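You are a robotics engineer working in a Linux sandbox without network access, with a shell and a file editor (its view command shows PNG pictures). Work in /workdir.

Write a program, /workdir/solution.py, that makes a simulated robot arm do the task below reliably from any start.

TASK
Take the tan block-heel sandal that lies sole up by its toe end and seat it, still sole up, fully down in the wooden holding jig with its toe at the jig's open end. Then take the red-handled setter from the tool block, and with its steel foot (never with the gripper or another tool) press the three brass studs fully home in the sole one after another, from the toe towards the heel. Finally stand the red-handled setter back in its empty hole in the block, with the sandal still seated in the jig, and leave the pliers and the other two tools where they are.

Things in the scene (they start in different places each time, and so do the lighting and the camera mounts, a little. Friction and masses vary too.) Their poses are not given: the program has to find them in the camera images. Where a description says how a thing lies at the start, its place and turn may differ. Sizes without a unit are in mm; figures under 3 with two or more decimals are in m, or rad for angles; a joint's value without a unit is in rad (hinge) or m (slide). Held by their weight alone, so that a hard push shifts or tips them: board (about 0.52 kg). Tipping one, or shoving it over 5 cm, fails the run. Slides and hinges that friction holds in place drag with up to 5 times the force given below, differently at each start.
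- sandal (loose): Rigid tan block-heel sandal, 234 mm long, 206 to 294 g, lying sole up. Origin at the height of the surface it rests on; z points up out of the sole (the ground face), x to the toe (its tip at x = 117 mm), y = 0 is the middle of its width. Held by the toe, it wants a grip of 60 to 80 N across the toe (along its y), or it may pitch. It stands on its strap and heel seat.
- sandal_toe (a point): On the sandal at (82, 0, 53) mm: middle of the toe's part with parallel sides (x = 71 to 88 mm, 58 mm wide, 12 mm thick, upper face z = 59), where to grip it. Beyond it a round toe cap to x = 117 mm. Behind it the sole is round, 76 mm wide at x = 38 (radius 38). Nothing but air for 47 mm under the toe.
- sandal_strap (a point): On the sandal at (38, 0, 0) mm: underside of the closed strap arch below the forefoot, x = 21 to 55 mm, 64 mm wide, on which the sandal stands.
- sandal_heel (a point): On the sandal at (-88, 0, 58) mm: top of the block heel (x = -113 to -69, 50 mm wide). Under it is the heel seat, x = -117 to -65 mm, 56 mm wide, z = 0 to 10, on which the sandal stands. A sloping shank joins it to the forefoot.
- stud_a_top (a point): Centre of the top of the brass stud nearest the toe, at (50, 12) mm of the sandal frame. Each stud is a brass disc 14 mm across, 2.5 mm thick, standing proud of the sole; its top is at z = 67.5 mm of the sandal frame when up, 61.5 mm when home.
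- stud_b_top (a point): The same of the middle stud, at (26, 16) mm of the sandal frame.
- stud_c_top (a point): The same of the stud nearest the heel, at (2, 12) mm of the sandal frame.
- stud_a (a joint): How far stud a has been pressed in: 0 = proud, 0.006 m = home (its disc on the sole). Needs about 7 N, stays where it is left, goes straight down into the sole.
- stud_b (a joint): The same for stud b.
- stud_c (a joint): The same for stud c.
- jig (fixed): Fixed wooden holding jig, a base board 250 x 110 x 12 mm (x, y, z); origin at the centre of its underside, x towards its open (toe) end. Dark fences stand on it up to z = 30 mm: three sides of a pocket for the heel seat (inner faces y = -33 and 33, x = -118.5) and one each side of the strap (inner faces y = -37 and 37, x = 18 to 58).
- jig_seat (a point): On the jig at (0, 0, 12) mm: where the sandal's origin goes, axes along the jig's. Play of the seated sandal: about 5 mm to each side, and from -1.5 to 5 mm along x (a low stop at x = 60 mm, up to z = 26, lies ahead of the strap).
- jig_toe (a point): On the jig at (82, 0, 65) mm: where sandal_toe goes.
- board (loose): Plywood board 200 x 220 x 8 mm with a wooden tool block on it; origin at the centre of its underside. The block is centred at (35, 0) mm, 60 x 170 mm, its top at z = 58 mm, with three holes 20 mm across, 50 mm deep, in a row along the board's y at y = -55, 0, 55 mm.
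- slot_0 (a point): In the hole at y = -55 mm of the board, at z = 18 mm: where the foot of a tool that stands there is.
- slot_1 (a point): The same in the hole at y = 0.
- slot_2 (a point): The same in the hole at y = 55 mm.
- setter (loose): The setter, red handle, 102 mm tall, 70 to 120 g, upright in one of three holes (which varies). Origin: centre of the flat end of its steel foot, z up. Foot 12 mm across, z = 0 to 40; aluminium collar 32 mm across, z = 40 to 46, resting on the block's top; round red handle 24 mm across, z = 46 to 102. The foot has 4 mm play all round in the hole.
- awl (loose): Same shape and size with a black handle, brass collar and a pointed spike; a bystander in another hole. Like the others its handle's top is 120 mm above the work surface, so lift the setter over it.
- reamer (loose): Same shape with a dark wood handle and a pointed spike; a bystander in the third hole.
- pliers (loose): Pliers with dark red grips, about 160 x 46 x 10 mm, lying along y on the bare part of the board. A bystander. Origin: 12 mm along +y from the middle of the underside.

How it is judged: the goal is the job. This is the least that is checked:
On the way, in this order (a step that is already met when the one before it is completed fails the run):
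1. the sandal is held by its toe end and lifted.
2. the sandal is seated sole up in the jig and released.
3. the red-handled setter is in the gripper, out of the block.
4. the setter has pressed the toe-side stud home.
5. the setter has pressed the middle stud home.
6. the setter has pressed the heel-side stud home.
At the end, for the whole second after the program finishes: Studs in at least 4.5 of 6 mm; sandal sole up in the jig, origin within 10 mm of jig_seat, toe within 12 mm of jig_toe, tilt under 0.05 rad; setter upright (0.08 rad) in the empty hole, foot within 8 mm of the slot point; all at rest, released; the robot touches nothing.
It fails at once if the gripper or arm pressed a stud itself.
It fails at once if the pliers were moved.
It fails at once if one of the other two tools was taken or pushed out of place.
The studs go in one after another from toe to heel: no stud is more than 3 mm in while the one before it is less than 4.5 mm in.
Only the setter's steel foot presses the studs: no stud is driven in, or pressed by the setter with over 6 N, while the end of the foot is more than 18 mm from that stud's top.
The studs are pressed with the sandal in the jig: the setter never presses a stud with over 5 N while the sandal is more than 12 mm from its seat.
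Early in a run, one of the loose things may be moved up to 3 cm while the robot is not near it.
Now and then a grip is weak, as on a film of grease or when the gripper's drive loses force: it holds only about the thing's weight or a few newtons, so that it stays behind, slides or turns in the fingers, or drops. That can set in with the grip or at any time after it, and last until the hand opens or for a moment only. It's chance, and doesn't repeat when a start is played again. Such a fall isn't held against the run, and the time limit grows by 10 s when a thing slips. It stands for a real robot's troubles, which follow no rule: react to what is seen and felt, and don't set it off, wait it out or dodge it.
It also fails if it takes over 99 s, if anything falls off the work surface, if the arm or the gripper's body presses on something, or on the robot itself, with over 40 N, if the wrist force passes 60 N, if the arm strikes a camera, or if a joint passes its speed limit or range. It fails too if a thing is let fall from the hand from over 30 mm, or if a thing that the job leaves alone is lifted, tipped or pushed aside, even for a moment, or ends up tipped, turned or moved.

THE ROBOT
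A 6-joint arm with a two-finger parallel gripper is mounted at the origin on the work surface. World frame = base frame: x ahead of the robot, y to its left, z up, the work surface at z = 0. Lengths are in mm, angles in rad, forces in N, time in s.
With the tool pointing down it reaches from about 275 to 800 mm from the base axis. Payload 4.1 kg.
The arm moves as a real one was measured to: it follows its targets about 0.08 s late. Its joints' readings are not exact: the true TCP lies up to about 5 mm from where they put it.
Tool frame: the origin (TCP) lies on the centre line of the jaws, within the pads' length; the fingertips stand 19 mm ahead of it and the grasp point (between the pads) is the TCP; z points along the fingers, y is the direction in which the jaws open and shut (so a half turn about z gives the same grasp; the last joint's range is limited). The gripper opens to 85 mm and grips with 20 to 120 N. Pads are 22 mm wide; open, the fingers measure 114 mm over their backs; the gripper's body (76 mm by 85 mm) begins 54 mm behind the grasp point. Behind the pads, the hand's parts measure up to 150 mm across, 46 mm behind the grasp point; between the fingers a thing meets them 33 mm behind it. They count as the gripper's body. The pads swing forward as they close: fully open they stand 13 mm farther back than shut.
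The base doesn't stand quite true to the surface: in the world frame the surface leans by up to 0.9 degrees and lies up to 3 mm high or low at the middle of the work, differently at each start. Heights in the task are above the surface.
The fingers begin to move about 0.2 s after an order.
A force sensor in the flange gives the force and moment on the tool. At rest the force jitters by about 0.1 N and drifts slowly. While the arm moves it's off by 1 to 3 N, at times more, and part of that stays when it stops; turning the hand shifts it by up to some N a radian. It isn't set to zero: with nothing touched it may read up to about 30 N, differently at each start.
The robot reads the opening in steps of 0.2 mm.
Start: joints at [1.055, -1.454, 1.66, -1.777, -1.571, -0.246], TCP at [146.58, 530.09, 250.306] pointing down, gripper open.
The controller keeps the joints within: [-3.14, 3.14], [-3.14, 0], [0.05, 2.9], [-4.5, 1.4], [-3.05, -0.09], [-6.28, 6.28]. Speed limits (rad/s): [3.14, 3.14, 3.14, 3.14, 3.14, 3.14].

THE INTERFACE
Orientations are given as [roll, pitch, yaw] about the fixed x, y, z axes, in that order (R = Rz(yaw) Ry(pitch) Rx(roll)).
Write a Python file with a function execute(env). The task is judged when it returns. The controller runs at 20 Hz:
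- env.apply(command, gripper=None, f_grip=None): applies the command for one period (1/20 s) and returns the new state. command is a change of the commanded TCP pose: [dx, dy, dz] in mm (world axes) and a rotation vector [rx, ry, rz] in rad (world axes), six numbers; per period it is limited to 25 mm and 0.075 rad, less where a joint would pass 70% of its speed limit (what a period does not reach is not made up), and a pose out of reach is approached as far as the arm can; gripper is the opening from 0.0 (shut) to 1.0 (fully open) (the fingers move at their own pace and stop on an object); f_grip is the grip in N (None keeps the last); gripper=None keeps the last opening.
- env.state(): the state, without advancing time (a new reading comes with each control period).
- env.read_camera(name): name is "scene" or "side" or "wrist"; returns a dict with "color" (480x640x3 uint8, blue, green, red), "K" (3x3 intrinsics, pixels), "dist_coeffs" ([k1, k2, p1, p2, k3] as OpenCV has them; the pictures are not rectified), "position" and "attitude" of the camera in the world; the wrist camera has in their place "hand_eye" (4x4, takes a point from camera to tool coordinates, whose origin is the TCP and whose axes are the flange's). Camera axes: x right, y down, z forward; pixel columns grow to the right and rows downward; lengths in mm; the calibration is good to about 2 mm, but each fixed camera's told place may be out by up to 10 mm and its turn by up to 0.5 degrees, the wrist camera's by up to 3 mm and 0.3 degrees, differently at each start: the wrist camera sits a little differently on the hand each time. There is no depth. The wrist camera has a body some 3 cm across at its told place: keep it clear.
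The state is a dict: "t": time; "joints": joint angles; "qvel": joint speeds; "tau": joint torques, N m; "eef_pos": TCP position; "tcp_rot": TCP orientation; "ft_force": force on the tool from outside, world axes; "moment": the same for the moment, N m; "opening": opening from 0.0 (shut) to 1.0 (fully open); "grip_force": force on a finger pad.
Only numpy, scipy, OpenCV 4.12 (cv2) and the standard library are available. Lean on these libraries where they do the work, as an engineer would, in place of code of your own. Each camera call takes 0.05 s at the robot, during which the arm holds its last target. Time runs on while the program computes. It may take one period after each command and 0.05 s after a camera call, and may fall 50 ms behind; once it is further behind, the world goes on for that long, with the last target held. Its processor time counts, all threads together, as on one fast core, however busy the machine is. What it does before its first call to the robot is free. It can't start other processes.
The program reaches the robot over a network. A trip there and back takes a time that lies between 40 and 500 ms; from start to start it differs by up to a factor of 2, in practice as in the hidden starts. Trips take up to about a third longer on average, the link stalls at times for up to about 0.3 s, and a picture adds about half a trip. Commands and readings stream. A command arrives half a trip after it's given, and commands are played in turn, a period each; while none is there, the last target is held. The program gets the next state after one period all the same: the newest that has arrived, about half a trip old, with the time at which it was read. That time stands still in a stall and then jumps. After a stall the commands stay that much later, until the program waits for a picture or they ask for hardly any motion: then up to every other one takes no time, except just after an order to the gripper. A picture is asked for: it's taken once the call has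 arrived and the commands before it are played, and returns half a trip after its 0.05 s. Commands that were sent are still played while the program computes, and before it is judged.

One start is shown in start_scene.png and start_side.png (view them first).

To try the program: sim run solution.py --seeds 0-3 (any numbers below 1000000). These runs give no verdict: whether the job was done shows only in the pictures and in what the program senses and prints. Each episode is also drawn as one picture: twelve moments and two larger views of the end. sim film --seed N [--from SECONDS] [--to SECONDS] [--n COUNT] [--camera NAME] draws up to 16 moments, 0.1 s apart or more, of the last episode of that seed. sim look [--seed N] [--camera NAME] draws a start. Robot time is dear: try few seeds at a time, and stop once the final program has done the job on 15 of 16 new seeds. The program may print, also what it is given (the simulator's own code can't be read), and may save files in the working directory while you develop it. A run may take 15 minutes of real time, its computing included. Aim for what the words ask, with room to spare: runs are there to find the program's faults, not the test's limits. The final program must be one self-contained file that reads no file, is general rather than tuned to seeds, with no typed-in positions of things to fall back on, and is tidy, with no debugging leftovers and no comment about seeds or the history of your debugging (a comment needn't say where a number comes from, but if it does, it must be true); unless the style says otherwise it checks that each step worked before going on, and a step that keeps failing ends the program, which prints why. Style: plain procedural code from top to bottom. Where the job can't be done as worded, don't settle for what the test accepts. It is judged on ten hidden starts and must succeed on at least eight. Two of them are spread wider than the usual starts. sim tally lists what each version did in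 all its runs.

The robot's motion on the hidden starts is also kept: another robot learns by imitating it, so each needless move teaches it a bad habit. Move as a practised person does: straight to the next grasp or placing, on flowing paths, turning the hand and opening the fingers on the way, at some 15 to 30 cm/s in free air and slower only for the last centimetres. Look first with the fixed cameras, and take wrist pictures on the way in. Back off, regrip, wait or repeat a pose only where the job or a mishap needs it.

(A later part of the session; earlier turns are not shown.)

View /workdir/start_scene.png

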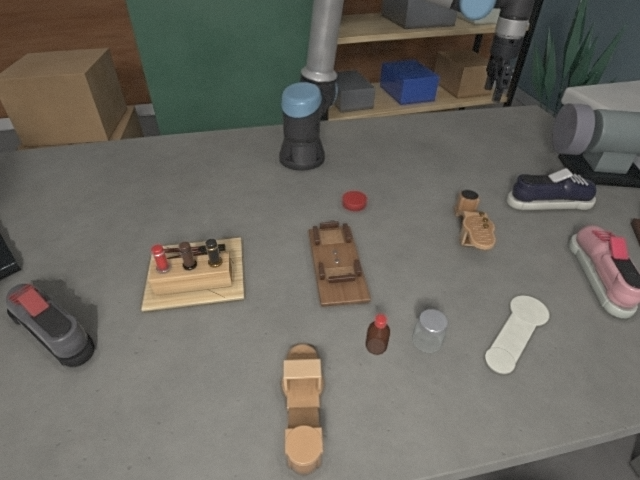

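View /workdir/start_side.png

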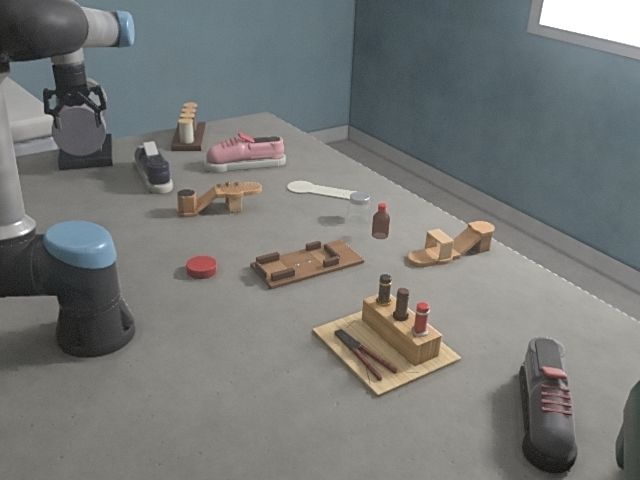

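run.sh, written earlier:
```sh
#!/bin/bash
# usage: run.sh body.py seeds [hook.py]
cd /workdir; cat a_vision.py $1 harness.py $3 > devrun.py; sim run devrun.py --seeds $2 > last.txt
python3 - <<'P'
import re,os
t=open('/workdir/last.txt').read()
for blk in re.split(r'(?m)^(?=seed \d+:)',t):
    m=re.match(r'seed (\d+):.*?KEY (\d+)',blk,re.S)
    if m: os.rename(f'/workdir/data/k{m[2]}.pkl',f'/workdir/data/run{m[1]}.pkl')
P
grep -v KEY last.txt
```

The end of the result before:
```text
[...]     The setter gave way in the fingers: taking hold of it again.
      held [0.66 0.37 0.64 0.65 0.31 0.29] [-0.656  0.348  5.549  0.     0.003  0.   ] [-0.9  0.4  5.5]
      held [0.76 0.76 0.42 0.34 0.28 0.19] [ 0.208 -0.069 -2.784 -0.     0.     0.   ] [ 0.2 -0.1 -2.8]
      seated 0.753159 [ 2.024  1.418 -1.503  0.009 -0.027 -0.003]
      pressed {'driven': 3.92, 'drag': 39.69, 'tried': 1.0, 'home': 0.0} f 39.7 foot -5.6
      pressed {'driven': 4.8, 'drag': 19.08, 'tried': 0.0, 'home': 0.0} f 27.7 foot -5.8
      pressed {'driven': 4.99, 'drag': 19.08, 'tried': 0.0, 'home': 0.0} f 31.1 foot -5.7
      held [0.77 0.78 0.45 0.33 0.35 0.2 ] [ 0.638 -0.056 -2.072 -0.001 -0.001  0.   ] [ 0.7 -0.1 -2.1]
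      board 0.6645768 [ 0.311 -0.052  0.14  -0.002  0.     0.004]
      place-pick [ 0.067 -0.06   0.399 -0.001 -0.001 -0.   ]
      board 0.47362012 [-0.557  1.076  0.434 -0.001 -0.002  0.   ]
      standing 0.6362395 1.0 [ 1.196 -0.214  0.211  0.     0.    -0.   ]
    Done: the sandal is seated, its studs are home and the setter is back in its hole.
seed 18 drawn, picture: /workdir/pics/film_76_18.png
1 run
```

```bash
cd /workdir; python3 - <<'E'
s=open('b_main.py').read()
def rep(a,b):
    global s
    assert s.count(a)==1,(s.count(a),a); s=s.replace(a,b)
rep("counted, extra = -np.inf, 0.0","touching, counted, extra = False, -np.inf, 0.0")
rep('''            counted = level - 1  # if the readings jump, the stud is taken to have been met at once
''','''            touching, counted = False, level - 1  # if the readings jump, the stud counts as met at once
''')
rep('''            stud["driven"] += max(counted - level, 0)
            counted = level if np.isinf(counted) else min(counted, level)
''','''            stud["driven"] += counted - level if touching else max(counted - level, 0)
            touching, counted = True, level
''')
rep("NEARLY_HOME = 4.4","NEARLY_HOME = 4.2")
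open('b_main.py','w').write(s)
E
source mk.sh; mkw 76 "d>40 and abs(c[:2]).max()<0.5 and c[2]<-0.5" 5 64/85 None; ./run.sh b_main.py 20 hook.py | cut -c1-150;  mkw 76 "d>170" 6 62/85 None; ./run.sh b_main.py 21-22 hook.py | cut -c1-150
```

```text
seed 20: ran (33.79 s, 1.02 s of it while the program computed)
  peaks (forces smoothed over 0.04 s; joint_speed as a share of its limit): {'wrist_N': 58.89, 'joint_speed': 0.5}
  printed:
      survey sandal 0.7 True
      survey jig 0.82 True
      survey tool board 0.6 True
      mount [-1.22  1.42 -2.19] 0.7342909
      sandal 0.91585857 0.5728224515914917 [ -5.086 -19.639  -3.254  -0.008  -0.001   0.04 ]
      jig 1.0 [ 1.511  4.206  0.677  0.    -0.     0.014]
      toe 0.52861655 [-1.01  -0.244 -1.91  -0.    -0.     0.002] 0.311
    HOOK at [654.   9. 105.] 7.0417
      seat push 55.5 dz 15.6
      jig 1.0 [-0.312  0.673  0.372  0.    -0.    -0.001]
      toe 0.25311193 [-2.473 -1.536 -0.459  0.001 -0.156  0.005] 0.303
      seat push 35.5 dz 8.2
      jig 0.9317882 [-0.758  0.195 -0.273  0.    -0.    -0.   ]
      toe 0.21481746 [ 0.499 -0.484  3.526  0.    -0.185  0.012] 0.659
    The sandal slipped or is not seated: looking for it again.
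      fallen sandal 0.8251579 [ 2.786  1.129 11.274 -0.016 -0.016 -0.007]
      board 0.59713715 [ 5.636  1.101  2.989 -0.011 -0.016  0.024]
      standing 0.5579101 1.0 [-1.839 -1.2    0.356  0.001 -0.001 -0.   ]
      held [0.42 0.42 0.25 0.22 0.25 0.43] [ 0.179 -0.085 -0.96   0.    -0.002 -0.   ] [ 0.4 -0.  -1. ]
      seated 0.6049274 [ 0.89   0.431 -3.283 -0.008 -0.002 -0.01 ]
      pressed {'driven': 5.85, 'drag': 13.21, 'tried': 0.0, 'home': 0.0} f 23.1 foot -5.2
      pressed {'driven': 5.84, 'drag': 13.21, 'tried': 0.0, 'home': 0.0} f 22.9 foot -6.2
      pressed {'driven': 5.89, 'drag': 13.21, 'tried': 0.0, 'home': 0.0} f 22.1 foot -6.2
      held [0.69 0.69 0.66 0.21 0.46 0.18] [ 0.689 -0.107  0.04   0.001 -0.003  0.   ] [ 0.9 -0.   0. ]
      board 0.71474737 [-0.006  0.116  0.601  0.    -0.01  -0.004]
      place-pick [ 0.059 -0.049  0.396 -0.001 -0.001 -0.   ]
      board 0.601594 [-0.49   0.661 -0.044  0.     0.006 -0.001]
      standing 0.55433476 1.0 [-1.734 -2.435  0.232  0.001 -0.    -0.   ]
    Done: the sandal is seated, its studs are home and the setter is back in its hole.
seed 20 drawn, picture: /workdir/pics/film_77_20.png
1 run
seed 21: ran (11.73 s, 0.74 s of it while the program computed)
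  peaks (forces smoothed over 0.04 s; joint_speed as a share of its limit): {'wrist_N': 25.66, 'joint_speed': 0.39}
  printed:
      survey sandal 0.84 True
      survey jig 0.78 True
      survey tool board 0.56 True
      mount [-0.17  1.5  -2.06] 0.97727275
      sandal 0.8244198 0.6498731374740601 [ 3.089  3.006 -3.034 -0.004 -0.003  0.006]
      toe 0.37814116 [-2.377 -0.075 -4.321  0.     0.006  0.009] 0.293
    HOOK at [524. 188. 108.] 6.7
      jig 0.7865426 [ 8.084 -1.003 -1.592  0.     0.     0.018]
      toe 0.09666204 [1.642 0.738 5.013 0.    0.063 0.013] -0.028
    The sandal slipped or is not seated: looking for it again.
      fallen sandal 0.1957275 [14.202 -5.982 17.987 -0.03  -0.124 -0.083]
    Stopped: the sandal is nowhere to be seen sole up
seed 22: ran (11.78 s, 0.72 s of it while the program computed)
  peaks (forces smoothed over 0.04 s; joint_speed as a share of its limit): {'wrist_N': 4.46, 'joint_speed': 0.19}
  printed:
      survey sandal 0.55 True
      survey jig 0.71 True
      survey tool board 0.52 True
      mount [-2.23  1.8  -0.52] 1.0
      sandal 0.8305137 0.6566389203071594 [ 3.602  0.123 -3.834  0.003 -0.     0.041]
    HOOK at [580. 232. 103.] 6.4333
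    The sandal slipped or is not seated: looking for it again.
      fallen sandal 0.23338483 [-3.372 -4.908  4.434 -0.056 -0.018  0.023]
    Stopped: the sandal is nowhere to be seen sole up
seed 21 drawn, picture: /workdir/pics/film_79_21.png
seed 22 drawn, picture: /workdir/pics/film_79_22.png
2 run
```

```bash
cd /workdir; python3 show.py t 20 6.9 11.5 2; echo; python3 show.py t 21 4.3 7.5 1; python3 show.py 20,21,22 4,5,6,7,8
```

View /workdir/v.png

```text
7.04 cz 104.81 [654.31   8.81 104.76] [17.13 -4.34 -0.77] [-0.04 -0.49  0.38] o 56.1 g 81 
7.12 cz 101.83 [654.31   8.82 104.77] [17.14 -4.35 -0.88] [-0.04 -0.48  0.38] o 56.1 g 81 
7.22 cz 95.50 [654.37   9.05 104.44] [17.39 -4.58 -0.50] [-0.07 -0.48  0.39] o 56.1 g 81 
7.34 cz 89.46 [654.53  10.78 100.74] [17.28 -4.30 -0.89] [-0.04 -0.48  0.39] o 56.1 g 81 0.0
7.43 cz 84.88 [654.67  12.78  95.61] [18.14 -4.34  2.85] [-0.10 -0.19  0.38] o 63.8 g 0 
7.54 cz 80.38 [654.70  14.19  89.30] [17.45 -4.17  1.56] [-0.08 -0.19  0.38] o 64.0 g 0 
7.64 cz 75.88 [654.77  14.27  84.65] [17.86 -7.03  3.35] [-0.59 -0.28  0.38] o 60.5 g 1 
7.73 cz 72.27 [656.34  14.43  82.62] [22.68  0.75 33.73] [ 1.33 -1.31  0.29] o 54.9 g 74 
7.83 cz 70.97 [658.11  14.78  80.78] [28.99  6.06 54.53] [ 2.71 -2.67  0.23] o 54.9 g 76 
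7.93 cz 71.68 [659.25  14.99  79.04] [34.50  3.07 53.70] [ 1.79 -4.50  0.47] o 54.9 g 79 
8.03 cz 75.47 [659.61  14.71  78.09] [35.09  5.32 58.00] [ 2.00 -4.56  0.51] o 54.9 g 83 
8.13 cz 83.47 [659.31  14.67  78.55] [33.33  3.71 50.36] [ 1.52 -4.12  0.51] o 54.9 g 83 
8.23 cz 93.72 [657.83  14.37  80.46] [26.38 -2.84 25.42] [-0.09 -2.68  0.52] o 54.9 g 80 
8.33 cz 101.52 [655.00  14.32  84.33] [16.85 -4.32 -2.57] [ 0.02 -0.45  0.37] o 54.9 g 81 
8.43 cz 105.13 [654.66  14.39  93.16] [17.28 -4.30 -0.52] [-0.04 -0.47  0.40] o 54.9 g 80 
8.53 cz 105.67 [654.79  14.36 100.95] [17.18 -4.38 -1.21] [-0.04 -0.47  0.39] o 54.9 g 81 
8.93 cz 105.62 [654.65  14.36 105.46] [17.29 -4.81 -0.94] [-0.04 -0.49  0.39] o 54.9 g 80 
9.02 cz 104.58 [654.62  14.36 105.44] [17.25 -4.90 -1.08] [-0.04 -0.48  0.39] o 54.9 g 80 
9.12 cz 99.66 [654.42  14.33 105.24] [17.00 -4.71 -1.80] [-0.04 -0.48  0.39] o 54.9 g 81 
9.22 cz 92.84 [654.86  14.57 104.17] [17.72 -3.40 -0.75] [-0.01 -0.61  0.40] o 54.9 g 81 
9.32 cz 87.67 [655.87  15.57  99.58] [18.52 -4.30 -0.49] [ 0.04 -0.81  0.42] o 54.9 g 81 
9.43 cz 83.17 [656.42  16.61  92.96] [18.59 -4.15 -1.30] [ 0.08 -0.88  0.42] o 54.9 g 81 
9.53 cz 78.67 [656.36  16.93  87.49] [18.15 -4.57 -1.51] [ 0.07 -0.83  0.42] o 54.9 g 81 
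9.62 cz 74.21 [656.36  16.91  83.01] [17.95 -4.67 -1.71] [ 0.06 -0.82  0.41] o 54.9 g 81 
9.72 cz 70.51 [656.36  16.91  78.54] [18.10 -4.80 -1.38] [ 0.06 -0.83  0.43] o 54.9 g 81 
9.82 cz 68.48 [657.56  17.13  75.60] [25.77  2.20 20.83] [ 1.19 -1.74  0.20] o 54.9 g 83 
9.93 cz 67.84 [658.86  17.42  73.81] [31.48  5.34 34.87] [ 1.89 -2.31  0.04] o 54.9 g 85 
10.03 cz 68.23 [659.55  17.56  72.90] [33.82  6.12 40.06] [ 2.19 -2.59  0.00] o 54.9 g 86 
10.12 cz 71.25 [659.81  17.63  72.59] [34.33  6.38 41.25] [ 2.26 -2.63 -0.02] o 54.9 g 86 
10.22 cz 78.40 [659.64  17.63  72.85] [32.96  5.58 37.34] [ 2.06 -2.40  0.03] o 54.9 g 85 
10.32 cz 89.08 [658.67  17.45  74.52] [25.85  1.25 20.15] [ 1.11 -1.56  0.20] o 54.9 g 84 
10.43 cz 98.76 [656.61  17.07  78.46] [17.20 -4.54 -3.76] [ 0.09 -0.86  0.41] o 54.9 g 81 
10.53 cz 104.39 [656.31  16.94  87.66] [18.24 -5.41 -2.75] [ 0.07 -0.83  0.42] o 54.9 g 81 
10.62 cz 106.07 [656.48  16.89  97.46] [17.59 -4.07 -1.62] [ 0.06 -0.80  0.41] o 54.9 g 81 
11.04 cz 106.12 [656.38  16.90 105.93] [17.37 -4.50 -1.98] [ 0.07 -0.82  0.40] o 54.9 g 81 
11.15 cz 106.12 [656.37  16.89 105.93] [17.55 -4.64 -1.85] [ 0.07 -0.83  0.41] o 54.9 g 81 
11.23 cz 106.12 [656.38  16.84 105.91] [17.48 -4.22 -1.83] [ 0.07 -0.83  0.40] o 54.9 g 81 
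11.33 cz 106.12 [656.21  16.70 105.84] [18.24 -3.85 -1.20] [ 0.06 -0.82  0.42] o 54.9 g 81 
11.44 cz 106.12 [655.37  16.13 105.80] [18.34 -5.14 -2.17] [ 0.05 -0.70  0.40] o 54.9 g 81 

4.31 cz 48.63 [642.11 316.24  59.00] [-6.71  2.19 -0.19] [-0.05 -0.17  0.24] o 85.1 g 0 
4.36 cz 48.28 [642.09 316.27  55.07] [-6.78  3.30 -0.15] [-0.07 -0.15  0.22] o 85.1 g 0 0.0
4.42 cz 48.24 [642.08 316.27  51.60] [-6.78  2.42 -0.81] [-0.06 -0.15  0.23] o 85.1 g 0 
4.47 cz 48.24 [642.04 316.27  49.65] [-7.02  1.92 -0.82] [-0.06 -0.16  0.26] o 85.1 g 0 
4.52 cz 48.24 [642.02 316.28  48.62] [-6.97  2.82 -0.50] [-0.07 -0.17  0.25] o 85.1 g 0 
4.56 cz 48.24 [642.06 316.29  48.27] [-7.28  2.61 -0.46] [-0.06 -0.17  0.26] o 85.1 g 0 
4.62 cz 48.24 [642.12 316.29  48.20] [-7.41  2.59 -0.30] [-0.07 -0.16  0.25] o 85.1 g 0 
4.67 cz 48.24 [642.14 316.30  48.18] [-7.42  2.93 -0.23] [-0.06 -0.18  0.26] o 81.6 g 0 
4.71 cz 48.24 [642.13 316.33  48.21] [-7.43  2.71 -0.26] [-0.07 -0.17  0.26] o 76.2 g 0 
4.76 cz 48.24 [642.15 316.32  48.22] [-7.58  2.84 -0.41] [-0.08 -0.17  0.26] o 69.4 g 0 
4.82 cz 48.24 [642.13 316.33  48.21] [-7.21  2.86 -0.51] [-0.07 -0.17  0.25] o 61.3 g 0 
4.87 cz 48.24 [642.39 316.22  48.58] [-6.27  0.86  4.12] [-0.37 -0.13  0.25] o 56.3 g 81 
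4.92 cz 48.32 [642.38 316.26  48.67] [-7.53  1.90  3.56] [-0.41 -0.00  0.27] o 56.1 g 80 
4.97 cz 48.78 [642.39 316.25  48.68] [-7.47  1.92  3.40] [-0.40 -0.01  0.26] o 56.1 g 80 
5.02 cz 49.98 [642.38 316.27  48.66] [-7.44  1.98  3.22] [-0.39 -0.02  0.27] o 56.1 g 80 
5.07 cz 52.18 [642.37 316.27  48.68] [-7.20  2.00  2.35] [-0.33 -0.12  0.26] o 56.1 g 80 
5.11 cz 55.43 [642.32 316.25  48.73] [-6.66  2.92 -1.24] [-0.12 -0.23  0.22] o 56.7 g 44 
5.17 cz 58.44 [642.09 316.24  49.09] [-7.31  2.81 -2.07] [-0.07 -0.13  0.25] o 57.3 g 21 
5.21 cz 60.37 [641.96 316.28  50.03] [-8.01  2.97 -2.68] [0.07 0.01 0.27] o 57.3 g 19 
5.27 cz 61.23 [641.86 316.32  52.53] [-8.21  4.19 -2.99] [ 0.02 -0.00  0.26] o 57.3 g 18 
5.59 cz 61.51 [642.04 316.25  60.95] [-7.03  2.82 -3.69] [-0.32 -0.36  0.25] o 55.9 g 81 
5.65 cz 62.37 [642.03 316.24  60.93] [-7.25  2.97 -3.71] [-0.30 -0.37  0.25] o 55.9 g 81 
5.70 cz 64.16 [642.02 316.23  60.92] [-7.38  2.92 -3.89] [-0.31 -0.37  0.25] o 55.9 g 81 
5.74 cz 66.99 [642.00 316.23  61.02] [-6.83  2.92 -3.96] [-0.31 -0.37  0.25] o 55.9 g 81 
5.80 cz 70.87 [641.96 316.24  61.54] [-6.94  2.23 -4.11] [-0.31 -0.38  0.26] o 55.9 g 81 
5.85 cz 75.79 [641.92 316.24  62.70] [-6.94  1.97 -4.81] [-0.32 -0.38  0.26] o 55.9 g 81 
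5.90 cz 81.51 [641.90 316.26  64.68] [-7.16  2.11 -4.42] [-0.29 -0.39  0.25] o 55.9 g 81 
5.95 cz 87.40 [641.92 316.20  67.45] [-7.67  2.00 -4.04] [-0.30 -0.39  0.26] o 55.9 g 81 
5.99 cz 92.78 [641.88 316.20  70.57] [-6.85  2.02 -4.41] [-0.30 -0.36  0.23] o 55.9 g 81 
6.04 cz 97.21 [641.88 316.15  75.33] [-8.23  1.52 -4.80] [-0.30 -0.40  0.25] o 55.9 g 81 
6.10 cz 100.64 [641.67 315.78  81.84] [-7.20  3.54 -2.98] [-0.23 -0.46  0.23] o 55.9 g 81 
6.15 cz 103.07 [640.78 314.84  87.55] [-7.05  3.79 -2.90] [-0.14 -0.50  0.22] o 55.9 g 81 
6.20 cz 104.54 [638.77 312.70  92.72] [-6.93  4.51 -3.25] [-0.11 -0.52  0.21] o 55.9 g 81 
6.25 cz 105.30 [635.47 309.08  97.09] [-7.20  3.47 -3.09] [-0.08 -0.55  0.21] o 55.9 g 81 
6.30 cz 105.68 [630.61 303.77 100.44] [-6.59  3.96 -3.52] [-0.08 -0.53  0.19] o 55.9 g 81 
6.35 cz 105.98 [624.24 296.83 102.78] [-5.86  4.02 -3.31] [-0.10 -0.50  0.16] o 55.9 g 81 
6.40 cz 106.28 [616.52 288.43 104.23] [-7.97  4.48 -4.01] [-0.14 -0.49  0.21] o 55.9 g 81 
6.45 cz 106.58 [607.83 278.93 105.03] [-6.68  3.14 -2.74] [-0.15 -0.43  0.19] o 55.9 g 81 
6.49 cz 106.88 [600.14 270.58 105.42] [-7.20  2.56 -3.12] [-0.23 -0.42  0.20] o 55.9 g 81 
6.55 cz 107.18 [589.16 258.62 105.85] [-4.59  2.15 -3.56] [-0.24 -0.40  0.18] o 55.9 g 81 
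6.60 cz 107.48 [579.69 248.30 106.17] [-5.61  4.08 -2.37] [-0.19 -0.40  0.19] o 55.9 g 81 
6.64 cz 107.78 [571.79 239.71 106.45] [-6.71  2.23 -4.42] [-0.20 -0.41  0.17] o 55.9 g 81 
6.70 cz 108.08 [560.73 227.69 106.82] [-6.09  1.89 -3.18] [-0.21 -0.41  0.15] o 55.9 g 81 
6.75 cz 108.37 [551.23 217.38 107.13] [-7.00  2.88 -3.58] [-0.18 -0.41  0.13] o 55.9 g 81 0.7294117647058823
6.79 cz 108.64 [543.34 208.81 107.40] [-7.06  2.26 -3.41] [-0.19 -0.43  0.13] o 55.9 g 81 
6.84 cz 108.87 [533.85 198.50 107.71] [-6.19  2.95 -3.39] [-0.16 -0.41  0.12] o 55.9 g 81 
6.89 cz 109.06 [524.42 188.27 108.00] [-5.12  4.28 -4.46] [-0.19 -0.40  0.09] o 55.9 g 81 
6.95 cz 109.19 [513.84 176.79 108.33] [-6.83  3.61 -4.57] [-0.26 -0.33  0.09] o 55.9 g 81 
7.00 cz 109.28 [505.59 167.89 108.60] [-6.85  3.25 -4.52] [-0.30 -0.29  0.09] o 55.9 g 81 
7.05 cz 109.32 [498.54 160.30 108.82] [-5.57  2.13 -1.71] [-0.20 -0.03  0.06] o 59.4 g 0 0.0
7.10 cz 109.33 [493.01 154.27 109.10] [-6.94 -0.83 -2.45] [-0.70 -0.05  0.05] o 61.9 g 0 
7.14 cz 109.34 [489.52 150.49 109.26] [-5.63  3.42 -2.00] [-0.19 -0.05  0.02] o 61.9 g 0 
7.20 cz 109.34 [486.31 147.03 109.36] [-6.39  2.92 -1.05] [-0.20 -0.05  0.03] o 61.9 g 0
```

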